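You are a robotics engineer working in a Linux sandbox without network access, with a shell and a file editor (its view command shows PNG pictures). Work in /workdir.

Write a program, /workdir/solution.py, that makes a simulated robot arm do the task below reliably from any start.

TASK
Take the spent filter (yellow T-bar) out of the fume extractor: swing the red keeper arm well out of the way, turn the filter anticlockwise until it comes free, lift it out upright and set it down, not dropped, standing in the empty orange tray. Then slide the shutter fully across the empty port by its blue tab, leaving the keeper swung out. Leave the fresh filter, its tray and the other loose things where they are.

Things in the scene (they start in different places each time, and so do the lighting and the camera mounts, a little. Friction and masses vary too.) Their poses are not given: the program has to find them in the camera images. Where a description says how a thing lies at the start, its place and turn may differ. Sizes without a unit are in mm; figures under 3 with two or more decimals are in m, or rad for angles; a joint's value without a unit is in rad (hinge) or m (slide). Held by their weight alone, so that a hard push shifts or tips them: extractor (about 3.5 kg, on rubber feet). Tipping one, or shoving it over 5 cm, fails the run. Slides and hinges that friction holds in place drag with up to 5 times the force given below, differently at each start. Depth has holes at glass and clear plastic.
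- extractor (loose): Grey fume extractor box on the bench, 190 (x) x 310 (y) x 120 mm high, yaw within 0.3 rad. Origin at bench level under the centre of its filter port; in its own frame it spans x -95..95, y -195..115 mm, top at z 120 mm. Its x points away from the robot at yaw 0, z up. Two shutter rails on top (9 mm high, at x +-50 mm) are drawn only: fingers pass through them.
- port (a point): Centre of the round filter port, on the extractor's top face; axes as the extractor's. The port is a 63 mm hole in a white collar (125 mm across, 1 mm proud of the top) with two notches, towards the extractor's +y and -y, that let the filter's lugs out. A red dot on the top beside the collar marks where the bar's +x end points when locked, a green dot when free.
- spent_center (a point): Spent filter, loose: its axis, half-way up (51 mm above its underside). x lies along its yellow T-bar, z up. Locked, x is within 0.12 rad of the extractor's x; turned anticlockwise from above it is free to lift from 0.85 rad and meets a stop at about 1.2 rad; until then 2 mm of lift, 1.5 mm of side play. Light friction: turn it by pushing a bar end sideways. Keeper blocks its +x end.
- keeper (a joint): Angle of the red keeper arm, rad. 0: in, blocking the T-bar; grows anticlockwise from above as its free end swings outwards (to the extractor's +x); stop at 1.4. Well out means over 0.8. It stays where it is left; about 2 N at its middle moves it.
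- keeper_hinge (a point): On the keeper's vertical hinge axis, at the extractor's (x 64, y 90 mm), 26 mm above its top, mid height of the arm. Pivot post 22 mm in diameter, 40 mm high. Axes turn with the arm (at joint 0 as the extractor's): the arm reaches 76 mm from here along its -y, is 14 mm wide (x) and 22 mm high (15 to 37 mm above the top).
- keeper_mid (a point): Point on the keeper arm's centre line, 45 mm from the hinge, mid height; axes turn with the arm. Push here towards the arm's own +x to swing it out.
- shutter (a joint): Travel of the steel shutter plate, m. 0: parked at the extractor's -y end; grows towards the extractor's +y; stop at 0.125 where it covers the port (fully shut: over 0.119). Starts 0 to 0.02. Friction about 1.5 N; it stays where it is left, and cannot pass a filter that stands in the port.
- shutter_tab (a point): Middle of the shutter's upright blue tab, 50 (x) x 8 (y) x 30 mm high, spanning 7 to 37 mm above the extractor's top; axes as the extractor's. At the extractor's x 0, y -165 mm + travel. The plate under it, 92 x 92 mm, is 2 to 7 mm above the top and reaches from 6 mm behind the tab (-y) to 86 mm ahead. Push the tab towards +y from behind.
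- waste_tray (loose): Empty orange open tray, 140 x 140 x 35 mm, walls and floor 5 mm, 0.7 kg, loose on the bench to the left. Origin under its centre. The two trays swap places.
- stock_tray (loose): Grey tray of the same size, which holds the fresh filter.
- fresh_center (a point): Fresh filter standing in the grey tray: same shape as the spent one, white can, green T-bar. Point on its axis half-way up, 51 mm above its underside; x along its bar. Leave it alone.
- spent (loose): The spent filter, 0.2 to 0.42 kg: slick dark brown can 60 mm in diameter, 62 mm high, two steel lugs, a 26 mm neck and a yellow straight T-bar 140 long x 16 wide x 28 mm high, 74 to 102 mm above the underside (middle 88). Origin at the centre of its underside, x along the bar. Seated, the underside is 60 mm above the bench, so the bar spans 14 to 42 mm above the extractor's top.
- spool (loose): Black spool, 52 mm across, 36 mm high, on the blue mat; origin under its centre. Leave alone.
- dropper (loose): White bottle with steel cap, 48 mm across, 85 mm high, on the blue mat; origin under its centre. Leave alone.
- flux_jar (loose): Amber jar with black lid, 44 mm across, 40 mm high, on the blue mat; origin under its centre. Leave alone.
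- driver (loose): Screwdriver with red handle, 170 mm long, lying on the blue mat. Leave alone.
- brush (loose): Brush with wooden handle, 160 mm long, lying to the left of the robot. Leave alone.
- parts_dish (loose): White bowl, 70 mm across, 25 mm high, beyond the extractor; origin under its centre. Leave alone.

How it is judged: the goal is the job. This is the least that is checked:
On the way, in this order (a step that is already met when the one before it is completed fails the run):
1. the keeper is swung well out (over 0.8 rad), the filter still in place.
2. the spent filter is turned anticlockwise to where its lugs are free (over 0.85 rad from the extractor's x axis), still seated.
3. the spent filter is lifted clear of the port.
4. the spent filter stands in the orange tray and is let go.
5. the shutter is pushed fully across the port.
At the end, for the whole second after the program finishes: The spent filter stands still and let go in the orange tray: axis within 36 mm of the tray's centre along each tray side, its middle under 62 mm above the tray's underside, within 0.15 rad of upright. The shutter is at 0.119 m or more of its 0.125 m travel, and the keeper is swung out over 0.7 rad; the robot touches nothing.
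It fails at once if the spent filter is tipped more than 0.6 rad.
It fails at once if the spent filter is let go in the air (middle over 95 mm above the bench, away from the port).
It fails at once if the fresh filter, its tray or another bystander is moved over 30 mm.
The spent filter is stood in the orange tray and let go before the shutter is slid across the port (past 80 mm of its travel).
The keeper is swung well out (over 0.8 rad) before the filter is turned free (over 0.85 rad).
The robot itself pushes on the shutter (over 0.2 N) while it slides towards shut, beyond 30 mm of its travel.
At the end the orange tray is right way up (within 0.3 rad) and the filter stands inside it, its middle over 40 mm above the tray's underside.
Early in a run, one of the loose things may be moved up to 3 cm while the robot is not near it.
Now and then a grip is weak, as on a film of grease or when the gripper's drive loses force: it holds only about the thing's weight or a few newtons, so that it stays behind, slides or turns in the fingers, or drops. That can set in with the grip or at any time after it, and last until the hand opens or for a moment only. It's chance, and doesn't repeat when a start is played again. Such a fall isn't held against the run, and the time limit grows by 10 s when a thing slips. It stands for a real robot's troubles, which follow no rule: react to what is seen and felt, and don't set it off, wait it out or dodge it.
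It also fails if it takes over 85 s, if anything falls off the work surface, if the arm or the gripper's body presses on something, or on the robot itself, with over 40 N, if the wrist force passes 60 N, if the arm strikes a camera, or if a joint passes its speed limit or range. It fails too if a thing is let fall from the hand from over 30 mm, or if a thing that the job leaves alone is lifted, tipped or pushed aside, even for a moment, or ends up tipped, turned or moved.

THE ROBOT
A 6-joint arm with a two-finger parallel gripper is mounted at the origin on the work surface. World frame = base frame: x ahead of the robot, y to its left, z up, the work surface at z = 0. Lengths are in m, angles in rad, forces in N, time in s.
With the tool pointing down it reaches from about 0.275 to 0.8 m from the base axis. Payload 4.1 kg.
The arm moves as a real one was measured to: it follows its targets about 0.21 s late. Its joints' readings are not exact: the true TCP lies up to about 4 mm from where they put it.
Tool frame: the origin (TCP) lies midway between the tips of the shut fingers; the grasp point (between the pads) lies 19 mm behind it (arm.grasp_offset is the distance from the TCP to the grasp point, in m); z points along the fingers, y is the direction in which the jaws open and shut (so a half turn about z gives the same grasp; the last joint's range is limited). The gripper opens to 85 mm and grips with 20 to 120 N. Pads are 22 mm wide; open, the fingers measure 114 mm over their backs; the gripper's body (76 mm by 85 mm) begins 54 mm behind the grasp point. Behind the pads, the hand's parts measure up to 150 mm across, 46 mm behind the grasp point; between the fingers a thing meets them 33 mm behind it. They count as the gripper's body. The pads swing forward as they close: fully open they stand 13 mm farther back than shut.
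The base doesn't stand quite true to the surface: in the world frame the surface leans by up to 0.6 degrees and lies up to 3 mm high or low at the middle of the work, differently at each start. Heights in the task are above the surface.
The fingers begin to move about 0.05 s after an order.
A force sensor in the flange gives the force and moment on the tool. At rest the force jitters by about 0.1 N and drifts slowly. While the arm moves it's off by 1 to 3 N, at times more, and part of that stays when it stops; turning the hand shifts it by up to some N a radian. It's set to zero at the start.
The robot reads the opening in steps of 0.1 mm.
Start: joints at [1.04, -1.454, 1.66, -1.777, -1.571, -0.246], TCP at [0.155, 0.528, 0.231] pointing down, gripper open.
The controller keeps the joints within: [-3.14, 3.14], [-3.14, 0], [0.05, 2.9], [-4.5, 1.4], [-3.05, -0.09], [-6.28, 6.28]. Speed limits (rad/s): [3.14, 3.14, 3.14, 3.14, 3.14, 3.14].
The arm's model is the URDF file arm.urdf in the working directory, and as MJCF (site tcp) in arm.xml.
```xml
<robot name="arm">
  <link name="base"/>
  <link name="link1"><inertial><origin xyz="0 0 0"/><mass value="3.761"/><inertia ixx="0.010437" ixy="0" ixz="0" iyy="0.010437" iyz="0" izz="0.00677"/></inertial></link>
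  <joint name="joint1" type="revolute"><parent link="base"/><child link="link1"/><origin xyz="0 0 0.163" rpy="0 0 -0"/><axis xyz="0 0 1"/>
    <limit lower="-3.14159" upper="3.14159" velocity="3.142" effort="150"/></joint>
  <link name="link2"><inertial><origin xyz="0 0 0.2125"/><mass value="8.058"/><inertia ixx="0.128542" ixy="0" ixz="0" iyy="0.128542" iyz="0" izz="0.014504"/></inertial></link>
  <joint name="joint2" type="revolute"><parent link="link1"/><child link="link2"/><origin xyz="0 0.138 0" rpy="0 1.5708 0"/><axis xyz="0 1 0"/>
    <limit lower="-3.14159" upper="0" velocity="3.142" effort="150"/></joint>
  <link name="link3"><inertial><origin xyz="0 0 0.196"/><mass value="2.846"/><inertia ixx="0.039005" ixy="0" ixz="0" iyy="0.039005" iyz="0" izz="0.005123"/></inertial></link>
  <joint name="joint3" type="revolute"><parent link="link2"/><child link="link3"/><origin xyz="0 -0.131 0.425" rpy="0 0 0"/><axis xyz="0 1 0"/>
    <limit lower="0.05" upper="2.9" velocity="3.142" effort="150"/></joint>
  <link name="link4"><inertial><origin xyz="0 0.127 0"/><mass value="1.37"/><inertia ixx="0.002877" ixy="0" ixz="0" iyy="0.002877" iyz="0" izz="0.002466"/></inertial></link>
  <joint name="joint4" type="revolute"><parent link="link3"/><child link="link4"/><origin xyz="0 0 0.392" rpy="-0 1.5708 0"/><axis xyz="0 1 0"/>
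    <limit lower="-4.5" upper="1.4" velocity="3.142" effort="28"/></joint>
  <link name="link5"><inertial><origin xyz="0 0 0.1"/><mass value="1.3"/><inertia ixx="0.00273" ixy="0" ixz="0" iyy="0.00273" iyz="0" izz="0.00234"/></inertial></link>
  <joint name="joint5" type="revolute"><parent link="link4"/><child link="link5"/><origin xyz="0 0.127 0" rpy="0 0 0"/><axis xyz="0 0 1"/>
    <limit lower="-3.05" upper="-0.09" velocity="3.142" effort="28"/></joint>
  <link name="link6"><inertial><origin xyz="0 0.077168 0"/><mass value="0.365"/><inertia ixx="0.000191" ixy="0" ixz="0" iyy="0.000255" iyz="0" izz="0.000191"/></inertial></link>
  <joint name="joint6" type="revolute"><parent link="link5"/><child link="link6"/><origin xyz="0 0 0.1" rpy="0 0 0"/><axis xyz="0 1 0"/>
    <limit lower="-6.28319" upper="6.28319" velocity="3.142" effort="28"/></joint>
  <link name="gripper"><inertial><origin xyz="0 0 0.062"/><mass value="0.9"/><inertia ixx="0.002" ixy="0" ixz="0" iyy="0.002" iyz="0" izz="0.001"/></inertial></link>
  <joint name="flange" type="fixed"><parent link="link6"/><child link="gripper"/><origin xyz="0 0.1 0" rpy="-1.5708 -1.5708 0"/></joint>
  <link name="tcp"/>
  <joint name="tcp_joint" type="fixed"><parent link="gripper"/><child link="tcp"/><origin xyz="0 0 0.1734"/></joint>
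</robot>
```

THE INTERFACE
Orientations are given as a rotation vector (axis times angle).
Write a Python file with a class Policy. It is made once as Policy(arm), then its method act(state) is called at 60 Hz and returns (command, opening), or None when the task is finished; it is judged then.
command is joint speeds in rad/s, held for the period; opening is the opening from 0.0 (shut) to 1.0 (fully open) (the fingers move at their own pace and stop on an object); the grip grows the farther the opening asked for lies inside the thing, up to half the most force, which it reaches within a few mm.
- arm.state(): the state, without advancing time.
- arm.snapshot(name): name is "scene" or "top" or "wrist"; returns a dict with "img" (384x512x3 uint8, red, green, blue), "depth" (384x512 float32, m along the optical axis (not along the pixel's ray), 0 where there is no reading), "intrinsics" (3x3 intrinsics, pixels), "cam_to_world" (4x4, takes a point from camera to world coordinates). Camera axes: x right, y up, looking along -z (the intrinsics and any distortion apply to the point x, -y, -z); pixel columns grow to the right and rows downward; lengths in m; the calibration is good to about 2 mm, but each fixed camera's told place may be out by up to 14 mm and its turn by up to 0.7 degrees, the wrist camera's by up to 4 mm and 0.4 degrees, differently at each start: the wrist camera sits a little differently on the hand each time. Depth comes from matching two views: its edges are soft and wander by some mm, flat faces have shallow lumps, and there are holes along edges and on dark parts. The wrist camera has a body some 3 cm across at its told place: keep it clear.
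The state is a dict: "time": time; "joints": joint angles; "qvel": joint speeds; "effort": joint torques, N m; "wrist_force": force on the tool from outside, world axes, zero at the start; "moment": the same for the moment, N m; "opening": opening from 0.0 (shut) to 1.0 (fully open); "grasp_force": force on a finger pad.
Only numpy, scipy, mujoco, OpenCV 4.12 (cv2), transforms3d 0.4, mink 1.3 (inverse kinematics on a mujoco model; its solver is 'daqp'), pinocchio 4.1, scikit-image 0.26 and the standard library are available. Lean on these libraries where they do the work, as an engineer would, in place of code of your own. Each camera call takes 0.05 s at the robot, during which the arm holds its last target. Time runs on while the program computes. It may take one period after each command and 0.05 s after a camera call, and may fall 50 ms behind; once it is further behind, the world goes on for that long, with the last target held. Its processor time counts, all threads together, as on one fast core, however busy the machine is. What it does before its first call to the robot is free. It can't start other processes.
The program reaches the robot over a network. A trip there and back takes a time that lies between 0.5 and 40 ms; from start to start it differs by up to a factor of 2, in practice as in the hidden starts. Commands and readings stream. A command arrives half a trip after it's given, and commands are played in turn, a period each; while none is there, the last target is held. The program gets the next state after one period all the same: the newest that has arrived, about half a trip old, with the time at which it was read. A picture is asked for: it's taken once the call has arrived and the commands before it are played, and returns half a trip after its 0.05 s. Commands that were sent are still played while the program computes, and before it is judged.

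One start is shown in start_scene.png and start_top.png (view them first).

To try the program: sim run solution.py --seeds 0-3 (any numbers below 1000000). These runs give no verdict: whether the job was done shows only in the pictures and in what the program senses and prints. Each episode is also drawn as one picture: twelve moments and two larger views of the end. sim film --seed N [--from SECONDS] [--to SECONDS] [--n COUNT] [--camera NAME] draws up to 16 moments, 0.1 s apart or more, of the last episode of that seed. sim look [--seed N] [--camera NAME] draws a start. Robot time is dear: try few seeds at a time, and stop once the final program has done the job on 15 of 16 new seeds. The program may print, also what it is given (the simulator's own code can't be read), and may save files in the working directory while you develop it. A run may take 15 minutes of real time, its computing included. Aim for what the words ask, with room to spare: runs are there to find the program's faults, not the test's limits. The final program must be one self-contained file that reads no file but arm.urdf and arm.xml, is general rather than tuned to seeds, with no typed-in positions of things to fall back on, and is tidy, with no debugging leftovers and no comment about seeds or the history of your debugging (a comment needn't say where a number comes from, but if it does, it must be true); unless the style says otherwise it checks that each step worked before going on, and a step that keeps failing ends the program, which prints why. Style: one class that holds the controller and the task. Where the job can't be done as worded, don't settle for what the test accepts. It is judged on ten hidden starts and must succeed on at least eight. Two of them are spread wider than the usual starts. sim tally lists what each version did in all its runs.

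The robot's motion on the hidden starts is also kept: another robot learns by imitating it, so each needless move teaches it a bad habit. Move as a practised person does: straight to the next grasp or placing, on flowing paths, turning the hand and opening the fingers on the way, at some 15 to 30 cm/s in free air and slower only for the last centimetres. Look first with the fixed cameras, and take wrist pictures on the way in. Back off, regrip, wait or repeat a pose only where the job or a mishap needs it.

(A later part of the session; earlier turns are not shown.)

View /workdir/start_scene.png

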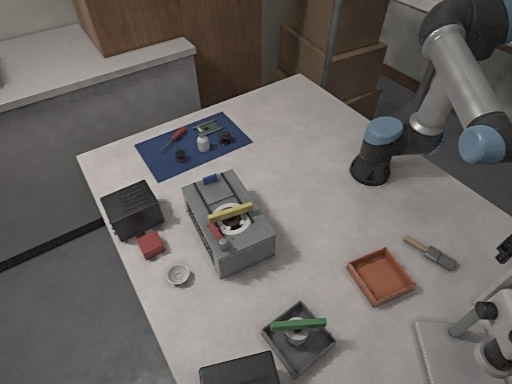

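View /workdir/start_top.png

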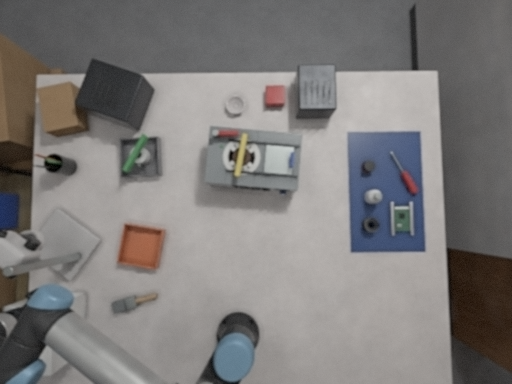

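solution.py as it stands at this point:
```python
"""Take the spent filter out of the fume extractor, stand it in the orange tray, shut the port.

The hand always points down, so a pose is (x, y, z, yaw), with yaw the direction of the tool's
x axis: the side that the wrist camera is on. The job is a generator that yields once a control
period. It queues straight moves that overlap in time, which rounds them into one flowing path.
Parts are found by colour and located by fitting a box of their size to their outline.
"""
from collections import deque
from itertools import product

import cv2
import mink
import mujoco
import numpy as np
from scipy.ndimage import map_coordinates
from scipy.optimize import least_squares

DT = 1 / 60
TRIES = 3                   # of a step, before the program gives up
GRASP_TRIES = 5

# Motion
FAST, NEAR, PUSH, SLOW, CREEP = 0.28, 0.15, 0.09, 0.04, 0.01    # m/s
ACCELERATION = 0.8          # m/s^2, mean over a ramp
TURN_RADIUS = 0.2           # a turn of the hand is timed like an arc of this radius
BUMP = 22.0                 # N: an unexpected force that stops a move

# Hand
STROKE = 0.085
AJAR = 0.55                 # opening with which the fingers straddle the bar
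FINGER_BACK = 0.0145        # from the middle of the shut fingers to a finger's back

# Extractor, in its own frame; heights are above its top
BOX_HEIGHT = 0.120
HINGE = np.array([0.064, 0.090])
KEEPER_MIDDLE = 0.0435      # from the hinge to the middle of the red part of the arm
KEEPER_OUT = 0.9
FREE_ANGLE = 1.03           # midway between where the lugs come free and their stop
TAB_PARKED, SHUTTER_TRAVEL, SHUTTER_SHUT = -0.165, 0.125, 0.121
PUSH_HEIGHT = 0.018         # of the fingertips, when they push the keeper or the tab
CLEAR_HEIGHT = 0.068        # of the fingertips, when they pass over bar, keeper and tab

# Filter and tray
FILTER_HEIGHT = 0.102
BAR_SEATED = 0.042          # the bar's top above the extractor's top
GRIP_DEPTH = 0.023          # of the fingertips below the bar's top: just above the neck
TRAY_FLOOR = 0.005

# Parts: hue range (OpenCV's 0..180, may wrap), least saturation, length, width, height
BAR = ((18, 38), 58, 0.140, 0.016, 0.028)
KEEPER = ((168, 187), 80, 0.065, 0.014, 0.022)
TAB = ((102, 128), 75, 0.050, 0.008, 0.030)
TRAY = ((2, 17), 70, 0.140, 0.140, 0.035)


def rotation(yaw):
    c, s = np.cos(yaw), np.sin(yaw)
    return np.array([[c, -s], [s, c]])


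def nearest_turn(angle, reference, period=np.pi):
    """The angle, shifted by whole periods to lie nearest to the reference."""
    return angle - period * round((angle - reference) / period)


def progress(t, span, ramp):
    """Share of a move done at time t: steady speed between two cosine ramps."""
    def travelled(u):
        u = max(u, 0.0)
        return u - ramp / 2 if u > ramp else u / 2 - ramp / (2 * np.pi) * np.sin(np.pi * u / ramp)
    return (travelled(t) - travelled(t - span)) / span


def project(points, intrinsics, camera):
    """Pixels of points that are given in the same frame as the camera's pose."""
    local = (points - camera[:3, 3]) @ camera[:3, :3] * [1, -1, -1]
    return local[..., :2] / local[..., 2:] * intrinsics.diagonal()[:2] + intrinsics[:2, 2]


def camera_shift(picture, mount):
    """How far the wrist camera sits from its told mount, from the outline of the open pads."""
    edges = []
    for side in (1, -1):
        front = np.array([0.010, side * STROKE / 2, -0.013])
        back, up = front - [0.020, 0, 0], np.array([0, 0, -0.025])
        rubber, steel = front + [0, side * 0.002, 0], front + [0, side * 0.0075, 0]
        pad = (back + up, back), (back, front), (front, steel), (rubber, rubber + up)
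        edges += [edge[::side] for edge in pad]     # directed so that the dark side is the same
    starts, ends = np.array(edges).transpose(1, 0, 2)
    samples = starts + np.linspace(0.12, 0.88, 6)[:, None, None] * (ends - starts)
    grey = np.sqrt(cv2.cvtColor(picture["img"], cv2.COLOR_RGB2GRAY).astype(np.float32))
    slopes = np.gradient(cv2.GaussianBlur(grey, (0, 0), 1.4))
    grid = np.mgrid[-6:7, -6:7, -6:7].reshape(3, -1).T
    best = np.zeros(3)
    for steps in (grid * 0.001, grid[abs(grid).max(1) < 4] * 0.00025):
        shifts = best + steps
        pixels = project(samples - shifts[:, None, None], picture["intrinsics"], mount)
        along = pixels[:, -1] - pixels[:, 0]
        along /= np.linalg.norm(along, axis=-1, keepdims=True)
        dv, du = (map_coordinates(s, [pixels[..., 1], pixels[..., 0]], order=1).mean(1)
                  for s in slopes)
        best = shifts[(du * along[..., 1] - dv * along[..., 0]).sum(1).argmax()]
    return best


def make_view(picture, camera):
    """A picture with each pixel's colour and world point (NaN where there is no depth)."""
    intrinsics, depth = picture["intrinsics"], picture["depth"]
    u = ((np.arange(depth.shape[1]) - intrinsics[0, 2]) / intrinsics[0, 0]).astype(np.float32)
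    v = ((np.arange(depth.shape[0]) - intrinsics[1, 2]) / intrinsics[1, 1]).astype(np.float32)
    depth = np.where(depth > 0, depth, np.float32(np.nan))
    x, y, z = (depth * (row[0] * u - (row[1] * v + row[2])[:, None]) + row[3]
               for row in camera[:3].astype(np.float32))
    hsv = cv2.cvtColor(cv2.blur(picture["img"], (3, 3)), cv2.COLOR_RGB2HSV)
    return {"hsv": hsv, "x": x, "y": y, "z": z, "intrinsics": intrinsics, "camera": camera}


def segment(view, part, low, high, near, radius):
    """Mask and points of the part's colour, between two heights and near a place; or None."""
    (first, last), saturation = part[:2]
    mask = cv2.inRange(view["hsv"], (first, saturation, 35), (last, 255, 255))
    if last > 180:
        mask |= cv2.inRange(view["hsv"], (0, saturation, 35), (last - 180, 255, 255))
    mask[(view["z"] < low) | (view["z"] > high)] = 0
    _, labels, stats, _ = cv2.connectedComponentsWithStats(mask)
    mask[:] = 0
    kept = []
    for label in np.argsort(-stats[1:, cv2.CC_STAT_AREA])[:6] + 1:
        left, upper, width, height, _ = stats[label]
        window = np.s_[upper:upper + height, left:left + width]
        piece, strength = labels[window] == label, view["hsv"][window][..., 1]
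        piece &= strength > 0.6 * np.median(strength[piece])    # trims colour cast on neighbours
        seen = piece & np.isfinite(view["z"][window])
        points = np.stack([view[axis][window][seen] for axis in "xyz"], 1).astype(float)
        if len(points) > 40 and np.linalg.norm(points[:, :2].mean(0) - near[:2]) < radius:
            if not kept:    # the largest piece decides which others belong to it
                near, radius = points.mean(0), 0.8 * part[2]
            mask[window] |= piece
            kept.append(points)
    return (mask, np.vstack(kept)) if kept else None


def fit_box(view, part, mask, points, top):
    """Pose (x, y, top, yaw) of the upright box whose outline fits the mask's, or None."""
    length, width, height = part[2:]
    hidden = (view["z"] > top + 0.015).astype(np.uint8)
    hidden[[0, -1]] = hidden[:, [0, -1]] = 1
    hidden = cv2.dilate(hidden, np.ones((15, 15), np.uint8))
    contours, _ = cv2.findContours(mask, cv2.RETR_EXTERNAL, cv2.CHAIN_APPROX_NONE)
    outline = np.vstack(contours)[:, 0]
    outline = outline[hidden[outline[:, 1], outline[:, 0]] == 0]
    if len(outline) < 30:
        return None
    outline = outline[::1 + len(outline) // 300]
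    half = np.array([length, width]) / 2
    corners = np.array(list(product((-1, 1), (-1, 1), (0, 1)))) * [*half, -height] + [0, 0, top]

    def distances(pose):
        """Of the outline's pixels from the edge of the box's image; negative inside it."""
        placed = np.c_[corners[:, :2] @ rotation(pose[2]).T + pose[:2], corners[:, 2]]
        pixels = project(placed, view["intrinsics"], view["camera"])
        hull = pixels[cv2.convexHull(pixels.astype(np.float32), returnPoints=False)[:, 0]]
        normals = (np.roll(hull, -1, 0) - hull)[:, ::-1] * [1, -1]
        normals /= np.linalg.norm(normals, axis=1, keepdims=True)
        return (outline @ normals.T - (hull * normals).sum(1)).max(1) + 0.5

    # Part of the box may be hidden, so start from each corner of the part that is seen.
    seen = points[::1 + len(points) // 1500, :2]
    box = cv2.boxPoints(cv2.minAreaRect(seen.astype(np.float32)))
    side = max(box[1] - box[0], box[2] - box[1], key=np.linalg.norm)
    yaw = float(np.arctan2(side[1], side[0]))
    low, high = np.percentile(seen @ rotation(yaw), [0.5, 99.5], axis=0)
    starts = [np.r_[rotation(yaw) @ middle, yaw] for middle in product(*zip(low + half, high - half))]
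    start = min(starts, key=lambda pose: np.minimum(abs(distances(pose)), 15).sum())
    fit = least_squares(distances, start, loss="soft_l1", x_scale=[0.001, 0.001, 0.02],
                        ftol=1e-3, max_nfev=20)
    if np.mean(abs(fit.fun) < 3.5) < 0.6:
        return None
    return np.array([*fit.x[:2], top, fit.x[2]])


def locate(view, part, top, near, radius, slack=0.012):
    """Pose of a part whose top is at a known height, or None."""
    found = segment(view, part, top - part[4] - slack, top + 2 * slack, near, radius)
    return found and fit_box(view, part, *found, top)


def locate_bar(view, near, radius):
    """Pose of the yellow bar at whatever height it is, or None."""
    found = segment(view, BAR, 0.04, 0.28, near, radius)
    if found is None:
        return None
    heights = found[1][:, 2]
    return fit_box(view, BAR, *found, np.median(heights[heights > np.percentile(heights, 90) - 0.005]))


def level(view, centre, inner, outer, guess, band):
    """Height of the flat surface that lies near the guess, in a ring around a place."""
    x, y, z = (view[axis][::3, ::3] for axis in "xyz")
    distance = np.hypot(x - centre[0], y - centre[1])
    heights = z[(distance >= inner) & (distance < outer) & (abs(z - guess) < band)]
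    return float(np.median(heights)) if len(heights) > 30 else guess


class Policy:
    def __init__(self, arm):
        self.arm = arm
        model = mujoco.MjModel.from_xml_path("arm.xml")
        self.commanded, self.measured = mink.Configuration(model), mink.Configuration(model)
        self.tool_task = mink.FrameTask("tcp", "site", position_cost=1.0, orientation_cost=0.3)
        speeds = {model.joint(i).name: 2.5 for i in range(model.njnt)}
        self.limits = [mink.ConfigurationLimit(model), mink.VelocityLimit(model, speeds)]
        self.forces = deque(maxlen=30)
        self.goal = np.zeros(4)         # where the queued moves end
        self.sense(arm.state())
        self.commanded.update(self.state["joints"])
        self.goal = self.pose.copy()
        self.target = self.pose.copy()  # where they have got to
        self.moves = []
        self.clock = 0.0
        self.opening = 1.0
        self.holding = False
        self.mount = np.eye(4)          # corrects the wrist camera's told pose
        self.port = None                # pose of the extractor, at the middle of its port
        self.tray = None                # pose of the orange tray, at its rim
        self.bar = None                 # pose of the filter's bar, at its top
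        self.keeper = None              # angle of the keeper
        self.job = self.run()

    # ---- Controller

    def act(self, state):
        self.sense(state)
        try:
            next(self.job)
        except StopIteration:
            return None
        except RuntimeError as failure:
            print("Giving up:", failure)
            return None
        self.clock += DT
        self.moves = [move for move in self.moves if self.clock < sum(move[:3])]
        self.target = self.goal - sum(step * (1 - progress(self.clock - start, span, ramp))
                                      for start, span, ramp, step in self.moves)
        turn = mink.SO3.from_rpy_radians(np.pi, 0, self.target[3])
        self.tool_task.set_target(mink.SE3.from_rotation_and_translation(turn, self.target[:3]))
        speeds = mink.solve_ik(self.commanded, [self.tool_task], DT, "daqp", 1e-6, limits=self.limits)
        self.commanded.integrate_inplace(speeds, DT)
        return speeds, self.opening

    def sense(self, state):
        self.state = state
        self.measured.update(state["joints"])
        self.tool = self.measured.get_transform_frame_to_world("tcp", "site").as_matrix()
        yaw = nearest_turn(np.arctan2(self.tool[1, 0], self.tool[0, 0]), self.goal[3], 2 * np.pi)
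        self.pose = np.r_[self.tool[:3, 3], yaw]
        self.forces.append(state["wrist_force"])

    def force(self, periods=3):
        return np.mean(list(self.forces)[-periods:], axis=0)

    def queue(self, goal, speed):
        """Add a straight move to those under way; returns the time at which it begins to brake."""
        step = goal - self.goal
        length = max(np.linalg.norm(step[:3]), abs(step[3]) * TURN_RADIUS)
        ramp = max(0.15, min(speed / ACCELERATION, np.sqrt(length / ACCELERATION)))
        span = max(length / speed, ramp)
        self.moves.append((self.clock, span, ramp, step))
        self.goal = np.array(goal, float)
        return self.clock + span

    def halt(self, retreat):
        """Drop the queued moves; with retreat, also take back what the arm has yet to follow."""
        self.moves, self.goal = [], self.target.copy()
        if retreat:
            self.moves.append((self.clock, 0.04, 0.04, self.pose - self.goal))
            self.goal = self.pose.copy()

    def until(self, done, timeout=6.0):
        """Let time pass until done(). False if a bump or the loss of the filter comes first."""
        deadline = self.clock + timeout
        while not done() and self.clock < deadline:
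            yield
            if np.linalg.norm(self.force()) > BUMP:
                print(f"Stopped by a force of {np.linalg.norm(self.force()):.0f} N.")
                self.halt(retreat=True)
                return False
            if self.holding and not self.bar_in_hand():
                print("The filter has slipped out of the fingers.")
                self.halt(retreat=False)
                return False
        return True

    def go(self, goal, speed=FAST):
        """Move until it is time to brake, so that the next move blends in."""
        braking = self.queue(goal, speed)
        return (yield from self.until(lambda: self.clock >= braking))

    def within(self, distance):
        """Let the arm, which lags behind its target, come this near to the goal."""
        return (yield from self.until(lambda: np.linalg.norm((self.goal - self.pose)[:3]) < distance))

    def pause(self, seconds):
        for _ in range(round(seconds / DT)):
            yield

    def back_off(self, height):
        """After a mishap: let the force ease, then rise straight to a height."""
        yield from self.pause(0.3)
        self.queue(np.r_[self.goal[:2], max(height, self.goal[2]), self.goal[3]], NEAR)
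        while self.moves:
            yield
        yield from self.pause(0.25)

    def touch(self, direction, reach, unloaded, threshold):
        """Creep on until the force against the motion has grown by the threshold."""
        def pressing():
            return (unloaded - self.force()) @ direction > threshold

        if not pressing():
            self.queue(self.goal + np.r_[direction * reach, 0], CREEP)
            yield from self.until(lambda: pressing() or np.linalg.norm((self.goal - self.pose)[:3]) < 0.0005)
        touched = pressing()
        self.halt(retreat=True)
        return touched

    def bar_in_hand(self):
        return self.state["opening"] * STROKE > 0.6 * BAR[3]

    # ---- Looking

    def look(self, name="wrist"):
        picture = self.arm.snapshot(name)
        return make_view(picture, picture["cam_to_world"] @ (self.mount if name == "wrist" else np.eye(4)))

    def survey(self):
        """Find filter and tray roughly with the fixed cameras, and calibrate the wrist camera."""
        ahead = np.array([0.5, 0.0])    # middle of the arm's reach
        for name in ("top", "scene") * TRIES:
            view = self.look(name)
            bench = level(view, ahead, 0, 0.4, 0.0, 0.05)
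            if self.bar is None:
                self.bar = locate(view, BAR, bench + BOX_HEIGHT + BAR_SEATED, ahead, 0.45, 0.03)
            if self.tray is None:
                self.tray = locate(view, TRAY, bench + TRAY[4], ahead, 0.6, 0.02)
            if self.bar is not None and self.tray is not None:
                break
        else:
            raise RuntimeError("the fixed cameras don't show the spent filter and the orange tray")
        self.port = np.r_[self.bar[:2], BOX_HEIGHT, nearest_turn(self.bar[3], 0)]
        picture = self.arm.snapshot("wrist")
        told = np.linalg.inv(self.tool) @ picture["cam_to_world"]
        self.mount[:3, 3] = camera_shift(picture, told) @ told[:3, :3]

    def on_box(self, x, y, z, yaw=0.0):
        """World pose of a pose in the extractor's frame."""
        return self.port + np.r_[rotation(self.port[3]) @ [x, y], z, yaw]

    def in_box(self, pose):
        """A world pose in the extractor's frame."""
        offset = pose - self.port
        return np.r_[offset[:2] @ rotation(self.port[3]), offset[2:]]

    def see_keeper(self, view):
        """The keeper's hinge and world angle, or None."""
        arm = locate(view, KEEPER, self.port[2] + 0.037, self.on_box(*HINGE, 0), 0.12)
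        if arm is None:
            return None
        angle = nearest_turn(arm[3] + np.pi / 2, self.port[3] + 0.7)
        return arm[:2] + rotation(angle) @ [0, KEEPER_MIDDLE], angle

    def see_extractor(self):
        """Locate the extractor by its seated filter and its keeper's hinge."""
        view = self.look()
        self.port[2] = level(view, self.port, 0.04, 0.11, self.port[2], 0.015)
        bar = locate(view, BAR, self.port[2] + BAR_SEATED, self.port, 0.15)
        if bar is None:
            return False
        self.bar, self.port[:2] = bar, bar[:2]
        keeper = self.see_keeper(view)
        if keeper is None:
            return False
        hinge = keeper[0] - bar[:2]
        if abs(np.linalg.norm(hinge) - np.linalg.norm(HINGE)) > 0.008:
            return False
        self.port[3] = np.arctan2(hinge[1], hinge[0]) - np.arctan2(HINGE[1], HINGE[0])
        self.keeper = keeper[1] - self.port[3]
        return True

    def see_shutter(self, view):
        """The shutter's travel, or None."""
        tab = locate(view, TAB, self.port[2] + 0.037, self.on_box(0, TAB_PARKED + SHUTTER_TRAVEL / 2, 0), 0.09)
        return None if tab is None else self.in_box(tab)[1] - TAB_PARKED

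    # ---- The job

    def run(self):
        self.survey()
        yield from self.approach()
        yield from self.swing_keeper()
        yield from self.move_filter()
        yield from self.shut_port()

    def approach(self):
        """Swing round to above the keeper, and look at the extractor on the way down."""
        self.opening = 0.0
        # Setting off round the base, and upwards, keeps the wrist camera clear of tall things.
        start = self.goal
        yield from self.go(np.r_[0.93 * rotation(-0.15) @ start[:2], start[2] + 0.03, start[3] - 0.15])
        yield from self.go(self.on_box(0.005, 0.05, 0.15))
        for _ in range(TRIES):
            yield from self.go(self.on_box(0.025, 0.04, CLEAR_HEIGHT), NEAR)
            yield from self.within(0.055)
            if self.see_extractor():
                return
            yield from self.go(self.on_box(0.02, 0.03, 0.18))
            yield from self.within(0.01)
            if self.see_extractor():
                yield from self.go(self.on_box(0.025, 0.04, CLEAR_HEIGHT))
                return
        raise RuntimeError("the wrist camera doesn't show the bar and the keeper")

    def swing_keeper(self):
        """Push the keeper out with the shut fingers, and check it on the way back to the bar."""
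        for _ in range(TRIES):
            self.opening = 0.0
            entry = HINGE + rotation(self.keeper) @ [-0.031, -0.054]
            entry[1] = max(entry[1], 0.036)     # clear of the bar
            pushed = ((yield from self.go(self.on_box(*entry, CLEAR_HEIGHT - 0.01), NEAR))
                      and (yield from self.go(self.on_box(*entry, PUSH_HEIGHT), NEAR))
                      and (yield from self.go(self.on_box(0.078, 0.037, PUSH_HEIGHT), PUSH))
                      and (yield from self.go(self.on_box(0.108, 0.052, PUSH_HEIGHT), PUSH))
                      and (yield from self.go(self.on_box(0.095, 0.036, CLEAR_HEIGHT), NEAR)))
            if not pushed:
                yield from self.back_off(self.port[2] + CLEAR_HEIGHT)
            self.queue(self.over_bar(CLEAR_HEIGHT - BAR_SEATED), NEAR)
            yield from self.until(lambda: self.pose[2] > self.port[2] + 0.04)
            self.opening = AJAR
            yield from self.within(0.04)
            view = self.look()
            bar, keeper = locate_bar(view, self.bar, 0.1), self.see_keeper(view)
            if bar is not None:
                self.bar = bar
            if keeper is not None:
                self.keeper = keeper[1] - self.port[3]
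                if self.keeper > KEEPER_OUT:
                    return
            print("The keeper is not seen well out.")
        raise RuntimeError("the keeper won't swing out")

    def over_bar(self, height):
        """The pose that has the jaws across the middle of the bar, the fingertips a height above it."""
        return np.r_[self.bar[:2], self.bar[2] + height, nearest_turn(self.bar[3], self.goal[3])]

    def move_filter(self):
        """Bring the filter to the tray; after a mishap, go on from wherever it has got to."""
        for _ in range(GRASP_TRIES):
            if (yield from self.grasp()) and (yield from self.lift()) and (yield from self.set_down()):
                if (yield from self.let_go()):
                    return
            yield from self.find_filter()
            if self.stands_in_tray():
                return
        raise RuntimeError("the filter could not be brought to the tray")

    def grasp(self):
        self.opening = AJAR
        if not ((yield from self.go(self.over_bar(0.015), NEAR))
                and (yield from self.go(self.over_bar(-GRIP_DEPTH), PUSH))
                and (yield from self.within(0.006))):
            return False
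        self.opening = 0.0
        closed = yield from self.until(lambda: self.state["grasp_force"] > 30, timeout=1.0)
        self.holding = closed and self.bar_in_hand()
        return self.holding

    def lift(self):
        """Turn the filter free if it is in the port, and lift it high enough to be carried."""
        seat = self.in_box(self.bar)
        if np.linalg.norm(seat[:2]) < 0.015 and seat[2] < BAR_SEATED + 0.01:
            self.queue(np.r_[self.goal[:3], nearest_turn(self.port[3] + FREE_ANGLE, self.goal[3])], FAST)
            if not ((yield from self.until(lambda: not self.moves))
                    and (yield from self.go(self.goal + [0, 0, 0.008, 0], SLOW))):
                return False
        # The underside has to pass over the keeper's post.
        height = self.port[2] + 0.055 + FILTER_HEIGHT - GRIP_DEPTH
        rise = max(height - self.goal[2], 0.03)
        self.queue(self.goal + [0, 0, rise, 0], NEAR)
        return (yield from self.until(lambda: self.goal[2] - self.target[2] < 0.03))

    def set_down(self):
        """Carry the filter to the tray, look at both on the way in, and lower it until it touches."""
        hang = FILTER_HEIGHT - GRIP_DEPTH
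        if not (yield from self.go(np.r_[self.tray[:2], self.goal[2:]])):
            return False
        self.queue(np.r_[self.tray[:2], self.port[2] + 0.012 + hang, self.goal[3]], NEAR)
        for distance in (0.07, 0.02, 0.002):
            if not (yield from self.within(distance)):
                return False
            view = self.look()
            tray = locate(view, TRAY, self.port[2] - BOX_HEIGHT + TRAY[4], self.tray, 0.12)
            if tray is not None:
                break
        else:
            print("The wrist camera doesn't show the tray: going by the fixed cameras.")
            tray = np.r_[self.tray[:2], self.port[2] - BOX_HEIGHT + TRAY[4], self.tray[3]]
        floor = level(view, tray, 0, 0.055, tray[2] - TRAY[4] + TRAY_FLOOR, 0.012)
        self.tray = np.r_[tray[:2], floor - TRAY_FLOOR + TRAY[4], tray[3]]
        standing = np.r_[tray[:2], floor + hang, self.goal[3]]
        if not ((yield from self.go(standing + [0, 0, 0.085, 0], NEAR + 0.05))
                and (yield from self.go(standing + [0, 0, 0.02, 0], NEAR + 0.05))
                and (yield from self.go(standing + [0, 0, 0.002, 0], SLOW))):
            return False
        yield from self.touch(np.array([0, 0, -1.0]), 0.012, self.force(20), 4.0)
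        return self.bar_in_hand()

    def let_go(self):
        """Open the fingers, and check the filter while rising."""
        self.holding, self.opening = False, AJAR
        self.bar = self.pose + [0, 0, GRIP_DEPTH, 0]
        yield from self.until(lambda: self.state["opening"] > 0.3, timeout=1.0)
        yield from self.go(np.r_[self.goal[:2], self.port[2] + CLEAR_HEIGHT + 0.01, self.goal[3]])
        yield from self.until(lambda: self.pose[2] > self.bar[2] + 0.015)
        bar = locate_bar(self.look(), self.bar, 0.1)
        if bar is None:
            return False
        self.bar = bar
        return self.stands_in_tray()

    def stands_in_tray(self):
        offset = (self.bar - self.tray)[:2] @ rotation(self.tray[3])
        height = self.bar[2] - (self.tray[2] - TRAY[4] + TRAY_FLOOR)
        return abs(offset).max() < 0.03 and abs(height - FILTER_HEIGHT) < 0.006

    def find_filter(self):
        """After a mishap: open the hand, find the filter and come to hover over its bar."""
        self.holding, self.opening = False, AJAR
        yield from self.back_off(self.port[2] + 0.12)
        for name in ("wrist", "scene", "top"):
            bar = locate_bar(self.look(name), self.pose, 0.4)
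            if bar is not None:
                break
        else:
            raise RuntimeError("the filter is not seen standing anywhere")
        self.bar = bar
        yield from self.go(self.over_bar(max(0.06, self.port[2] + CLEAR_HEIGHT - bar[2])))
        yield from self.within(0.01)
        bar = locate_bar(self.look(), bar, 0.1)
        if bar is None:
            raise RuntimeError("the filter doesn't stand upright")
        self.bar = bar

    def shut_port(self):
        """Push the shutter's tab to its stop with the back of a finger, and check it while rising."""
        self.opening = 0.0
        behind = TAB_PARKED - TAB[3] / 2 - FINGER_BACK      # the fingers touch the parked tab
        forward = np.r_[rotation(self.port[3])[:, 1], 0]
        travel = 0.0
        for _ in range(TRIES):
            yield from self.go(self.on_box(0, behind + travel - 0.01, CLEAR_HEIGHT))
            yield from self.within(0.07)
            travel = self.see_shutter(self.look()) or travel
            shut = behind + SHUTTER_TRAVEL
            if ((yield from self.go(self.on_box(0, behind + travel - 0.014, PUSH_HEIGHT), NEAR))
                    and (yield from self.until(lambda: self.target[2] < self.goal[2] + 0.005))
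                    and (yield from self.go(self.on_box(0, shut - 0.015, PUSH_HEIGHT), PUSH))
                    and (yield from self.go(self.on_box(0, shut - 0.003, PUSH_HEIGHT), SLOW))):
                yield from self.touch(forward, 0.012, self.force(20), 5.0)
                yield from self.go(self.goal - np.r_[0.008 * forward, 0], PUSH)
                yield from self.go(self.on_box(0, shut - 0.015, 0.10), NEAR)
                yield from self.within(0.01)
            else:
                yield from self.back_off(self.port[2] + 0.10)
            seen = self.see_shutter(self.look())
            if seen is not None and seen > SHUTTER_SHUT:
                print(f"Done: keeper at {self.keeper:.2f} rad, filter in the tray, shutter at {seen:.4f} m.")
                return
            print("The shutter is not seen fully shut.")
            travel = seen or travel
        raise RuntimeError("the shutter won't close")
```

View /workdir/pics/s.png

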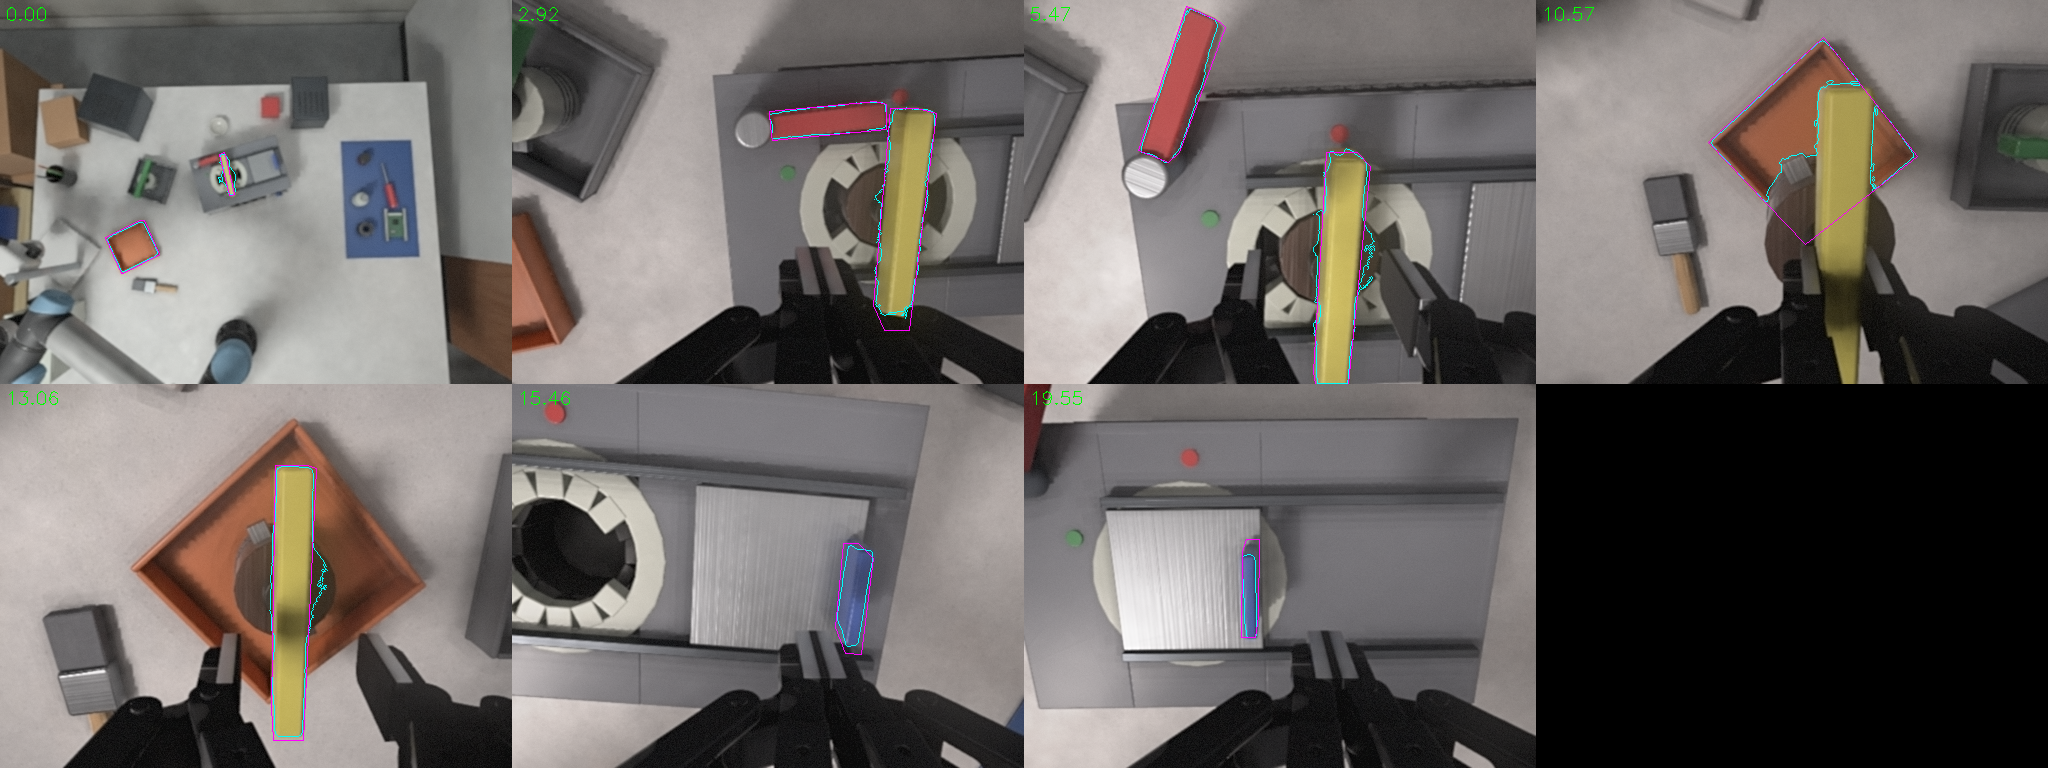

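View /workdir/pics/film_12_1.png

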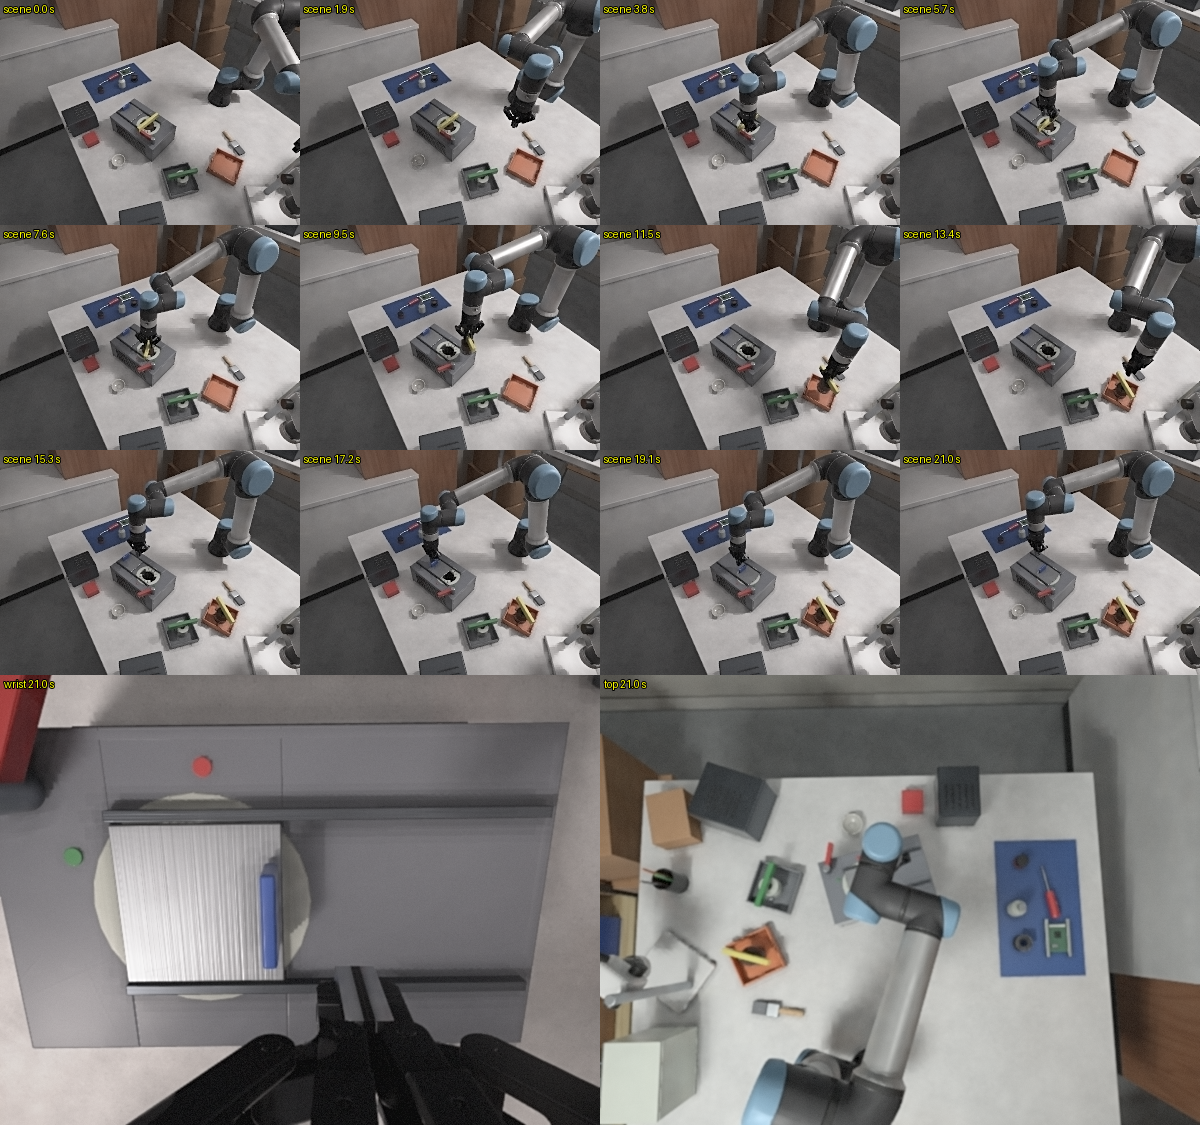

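```bash
cd /workdir; python - <<'E'
s=open('solution.py').read()
def rep(a,b):
    global s
    assert s.count(a)==1,a
    s=s.replace(a,b)
def between(a,b,new):
    global s
    i=s.index(a);j=s.index(b,i);s=s[:i]+new+s[j:]
rep("KEEPER = ((168, 187), 80","KEEPER = ((168, 187), 65")
rep("TAB = ((102, 128), 75","TAB = ((102, 128), 55")
rep("BUMP = 22.0 ","BUMP = 25.0 ")
rep("FAST, NEAR, PUSH, SLOW, CREEP = 0.28, 0.15, 0.09, 0.04, 0.01 ","FAST, NEAR, PUSH, SLOW, CREEP = 0.28, 0.18, 0.10, 0.04, 0.01 ")
rep("FINGER_BACK =","FIRM = 30.0                 # N on a pad: half of what a sound grip reaches\nFINGER_BACK =")
between("        piece, strength =","        seen = piece &",'''        piece = labels[window] == label
        strength, value = view["hsv"][window][..., 1], view["hsv"][window][..., 2].astype(float)
        for channel, share in ((strength, 0.6), (strength * value, 0.35)):
            piece &= channel > share * np.median(channel[piece])    # trims colour cast on neighbours
''')
rep('''        self.mount[:3, 3] = camera_shift(picture, told) @ told[:3, :3]
''','''        self.mount[:3, 3] = camera_shift(picture, told) @ told[:3, :3]
        self.camera_to_tool = np.linalg.inv(told @ self.mount)
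''')
rep('''        self.port = None  ''','''        self.camera_to_tool = None      # the tool's pose in the wrist camera's frame
        self.port = None  ''')
rep('''    def see_shutter(self''','''    def see_hang(self, view):
        """How far the held filter reaches below the fingertips, for it may have slid or turned."""
        tool = view["camera"] @ self.camera_to_tool
        found = segment(view, BAR, tool[2, 3] - 0.04, tool[2, 3] + 0.07, tool[:3, 3], 0.09)
        if found is not None:
            along, across, _ = ((found[1] - tool[:3, 3]) @ tool[:3, :3]).T
            ridge = (abs(across) < 0.004) & (along > 0.018) & (along < 0.055)
            if ridge.sum() > 100:
                slope, top = np.polyfit(along[ridge], found[1][ridge, 2] - tool[2, 3], 1)
                tilt = abs(np.arctan(slope))
                return FILTER_HEIGHT * np.cos(tilt) + CAN_RADIUS * np.sin(tilt) - top
        return FILTER_HEIGHT    # the most it can be

    def see_shutter(self''')
rep("FILTER_HEIGHT = 0.102\n","FILTER_HEIGHT, CAN_RADIUS = 0.102, 0.030\n")
between("    def grasp(self)","    def let_go",'''    def grasp(self):
        self.opening = AJAR
        grip = self.over_bar(-GRIP_DEPTH)
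        if not ((yield from self.go(self.over_bar(0.02), NEAR))
                and (yield from self.go(grip, PUSH))
                and (yield from self.within(0.01))):
            return False
        for _ in range(TRIES):
            self.opening = 0.0
            if not (yield from self.until(self.grip_is_firm, timeout=0.7)) or not self.bar_in_hand():
                break
            if self.grip_is_firm():
                self.holding = True
                return True
            print("The grip feels weak: taking a new one.")
            self.opening = AJAR
            yield from self.until(lambda: self.state["opening"] > 0.35, timeout=1.0)
        return False

    def lift(self):
        """Turn the filter free if it is in the port, and lift it high enough to be carried."""
        seat = self.in_box(self.bar)
        if np.linalg.norm(seat[:2]) < 0.015 and seat[2] < BAR_SEATED + 0.02:
            self.queue(np.r_[self.goal[:3], nearest_turn(self.port[3] + FREE_ANGLE, self.goal[3])], FAST)
            if not (yield from self.until(lambda: not self.moves)):
                return False
            if not self.grip_is_firm():
                print("The grip has weakened during the turn.")
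                return False
            if not (yield from self.go(self.goal + [0, 0, 0.008, 0], SLOW)):
                return False
        # The underside has to pass over the keeper's post.
        height = self.port[2] + 0.055 + FILTER_HEIGHT - GRIP_DEPTH
        self.queue(self.goal + [0, 0, max(height - self.goal[2], 0.04), 0], NEAR)
        return (yield from self.until(lambda: self.goal[2] - self.target[2] < 0.03))

    def set_down(self):
        """Carry the filter to the tray, look at both on the way in, and lower it until it touches."""
        rim = self.port[2] - BOX_HEIGHT + TRAY[4]
        if not (yield from self.go(np.r_[self.tray[:2], self.goal[2:]])):
            return False
        self.queue(np.r_[self.tray[:2], self.port[2] + FILTER_HEIGHT - 0.01, self.goal[3]], NEAR)
        for distance in (0.08, 0.02, 0.002):
            if not (yield from self.within(distance)):
                return False
            view = self.look()
            tray = locate(view, TRAY, rim, self.tray, 0.12)
            if tray is not None:
                break
        else:
            raise RuntimeError("the wrist camera doesn't show the orange tray")
        floor = level(view, tray, 0, 0.055, rim - TRAY[4] + TRAY_FLOOR, 0.012)
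        self.tray = np.r_[tray[:2], floor - TRAY_FLOOR + TRAY[4], tray[3]]

        def over_floor(height):
            return np.r_[tray[:2], floor + height, self.goal[3]]

        if not ((yield from self.go(over_floor(FILTER_HEIGHT + 0.065), NEAR))
                and (yield from self.go(over_floor(FILTER_HEIGHT + 0.002), NEAR))
                and (yield from self.within(0.035))):
            return False
        hang = self.see_hang(self.look())
        unloaded = self.force(20)
        if not (yield from self.go(over_floor(hang + 0.003), SLOW)):
            return False
        yield from self.touch(np.array([0, 0, -1.0]), 0.02, unloaded, 4.0)
        return self.bar_in_hand()

''')
rep('''    # ---- Looking
''','''    def grip_is_firm(self):
        return self.state["grasp_force"] > FIRM

    # ---- Looking
''')
between("    def find_filter","    def shut_port",'''    def find_filter(self):
        """After a mishap: open the hand, find the filter and come to hover over its bar."""
        self.holding, self.opening = False, AJAR
        clear = self.port[2] + CLEAR_HEIGHT
        yield from self.back_off(clear)
        for name in ("wrist", "scene", "top", "wrist") * 2:
            bar = locate_bar(self.look(name), self.pose, 0.4)
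            if bar is None:
                continue
            self.bar = bar
            hover = self.over_bar(max(0.03, clear - bar[2]))
            if name == "wrist" and np.linalg.norm((hover - self.pose)[:3]) < 0.05:
                return
            if hover[2] > self.goal[2]:
                yield from self.go(np.r_[self.goal[:2], hover[2], self.goal[3]])
            yield from self.go(hover)
            yield from self.within(0.01)
        raise RuntimeError("the filter is not seen standing anywhere")

''')
open('solution.py','w').write(s)
E
cat >> hooks.py <<'E'
    def see_hang(s, view):
        h=super().see_hang(view); print('hang %.1f'%(h*1e3)); return h
E
cat solution.py hooks.py > dev.py; sim run dev.py --seeds 3-8
```

```text
seed 3: ran (20.92 s)
  peaks (forces smoothed over 0.04 s; joint_speed as a share of its limit): {'wrist_N': 16.22, 'joint_speed': 0.44}
  printed:
    data/run_1799217660615793544.pkl
    hang 79.7
    Done: keeper at 1.13 rad, filter in the tray, shutter at 0.1259 m.
    port [ 0.5386 -0.0471  0.1155  0.0428] tray [0.4184 0.3677 0.0298 0.9418] bar [0.419  0.3692 0.1014 1.079 ] mount [-0.2 -0.3 -2.4]
seed 4: ran (20.86 s)
  peaks (forces smoothed over 0.04 s; joint_speed as a share of its limit): {'wrist_N': 14.99, 'joint_speed': 0.44}
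  printed:
    data/run_1799217668908902800.pkl
    hang 79.9
    Done: keeper at 1.10 rad, filter in the tray, shutter at 0.1262 m.
    port [ 0.619  -0.131   0.118  -0.2597] tray [ 0.6021  0.2194  0.0318 -0.1714] bar [0.6044 0.2215 0.1034 0.7779] mount [-0.2 -2.2  0.4]
seed 5: ran (20.4 s)
  peaks (forces smoothed over 0.04 s; joint_speed as a share of its limit): {'wrist_N': 14.86, 'joint_speed': 0.44}
  printed:
    data/run_1799217661763886156.pkl
    hang 79.7
    Done: keeper at 1.12 rad, filter in the tray, shutter at 0.1250 m.
    port [ 0.4823 -0.0671  0.1156 -0.136 ] tray [0.5927 0.3439 0.0324 0.057 ] bar [0.5936 0.3443 0.1053 0.888 ] mount [-1.  -3.4 -0. ]
seed 6: ran (20.28 s)
  peaks (forces smoothed over 0.04 s; joint_speed as a share of its limit): {'wrist_N': 18.3, 'joint_speed': 0.44}
  printed:
    data/run_1799217665318731994.pkl
    hang 80.0
    Done: keeper at 1.12 rad, filter in the tray, shutter at 0.1247 m.
    port [ 0.5682 -0.0696  0.1194 -0.0864] tray [0.5391 0.2447 0.0349 1.1463] bar [0.5405 0.2459 0.1059 0.9493] mount [-1.2  0.2 -4.1]
seed 7: ran (19.86 s)
  peaks (forces smoothed over 0.04 s; joint_speed as a share of its limit): {'wrist_N': 15.41, 'joint_speed': 0.44}
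  printed:
    data/run_1799217767807396065.pkl
    hang 80.1
    Done: keeper at 1.13 rad, filter in the tray, shutter at 0.1248 m.
    port [ 0.5365  0.0703  0.1212 -0.1656] tray [0.4015 0.3828 0.0379 0.8095] bar [0.4025 0.3833 0.1084 0.8697] mount [ 1.  -0.1 -2.1]
seed 8: ran (19.26 s)
  peaks (forces smoothed over 0.04 s; joint_speed as a share of its limit): {'wrist_N': 15.1, 'joint_speed': 0.44}
  printed:
    data/run_1799217779713702005.pkl
    hang 79.7
    Done: keeper at 1.09 rad, filter in the tray, shutter at 0.1266 m.
    port [0.5695 0.1147 0.1161 0.1559] tray [0.5277 0.3655 0.0297 0.4844] bar [0.53   0.3679 0.102  1.1857] mount [ 1.5  0.8 -1.6]
seed 3 drawn, picture: /workdir/pics/film_18_3.png
seed 4 drawn, picture: /workdir/pics/film_18_4.png
seed 5 drawn, picture: /workdir/pics/film_18_5.png
seed 6 drawn, picture: /workdir/pics/film_18_6.png
seed 7 drawn, picture: /workdir/pics/film_18_7.png
seed 8 drawn, picture: /workdir/pics/film_18_8.png
6 run
```

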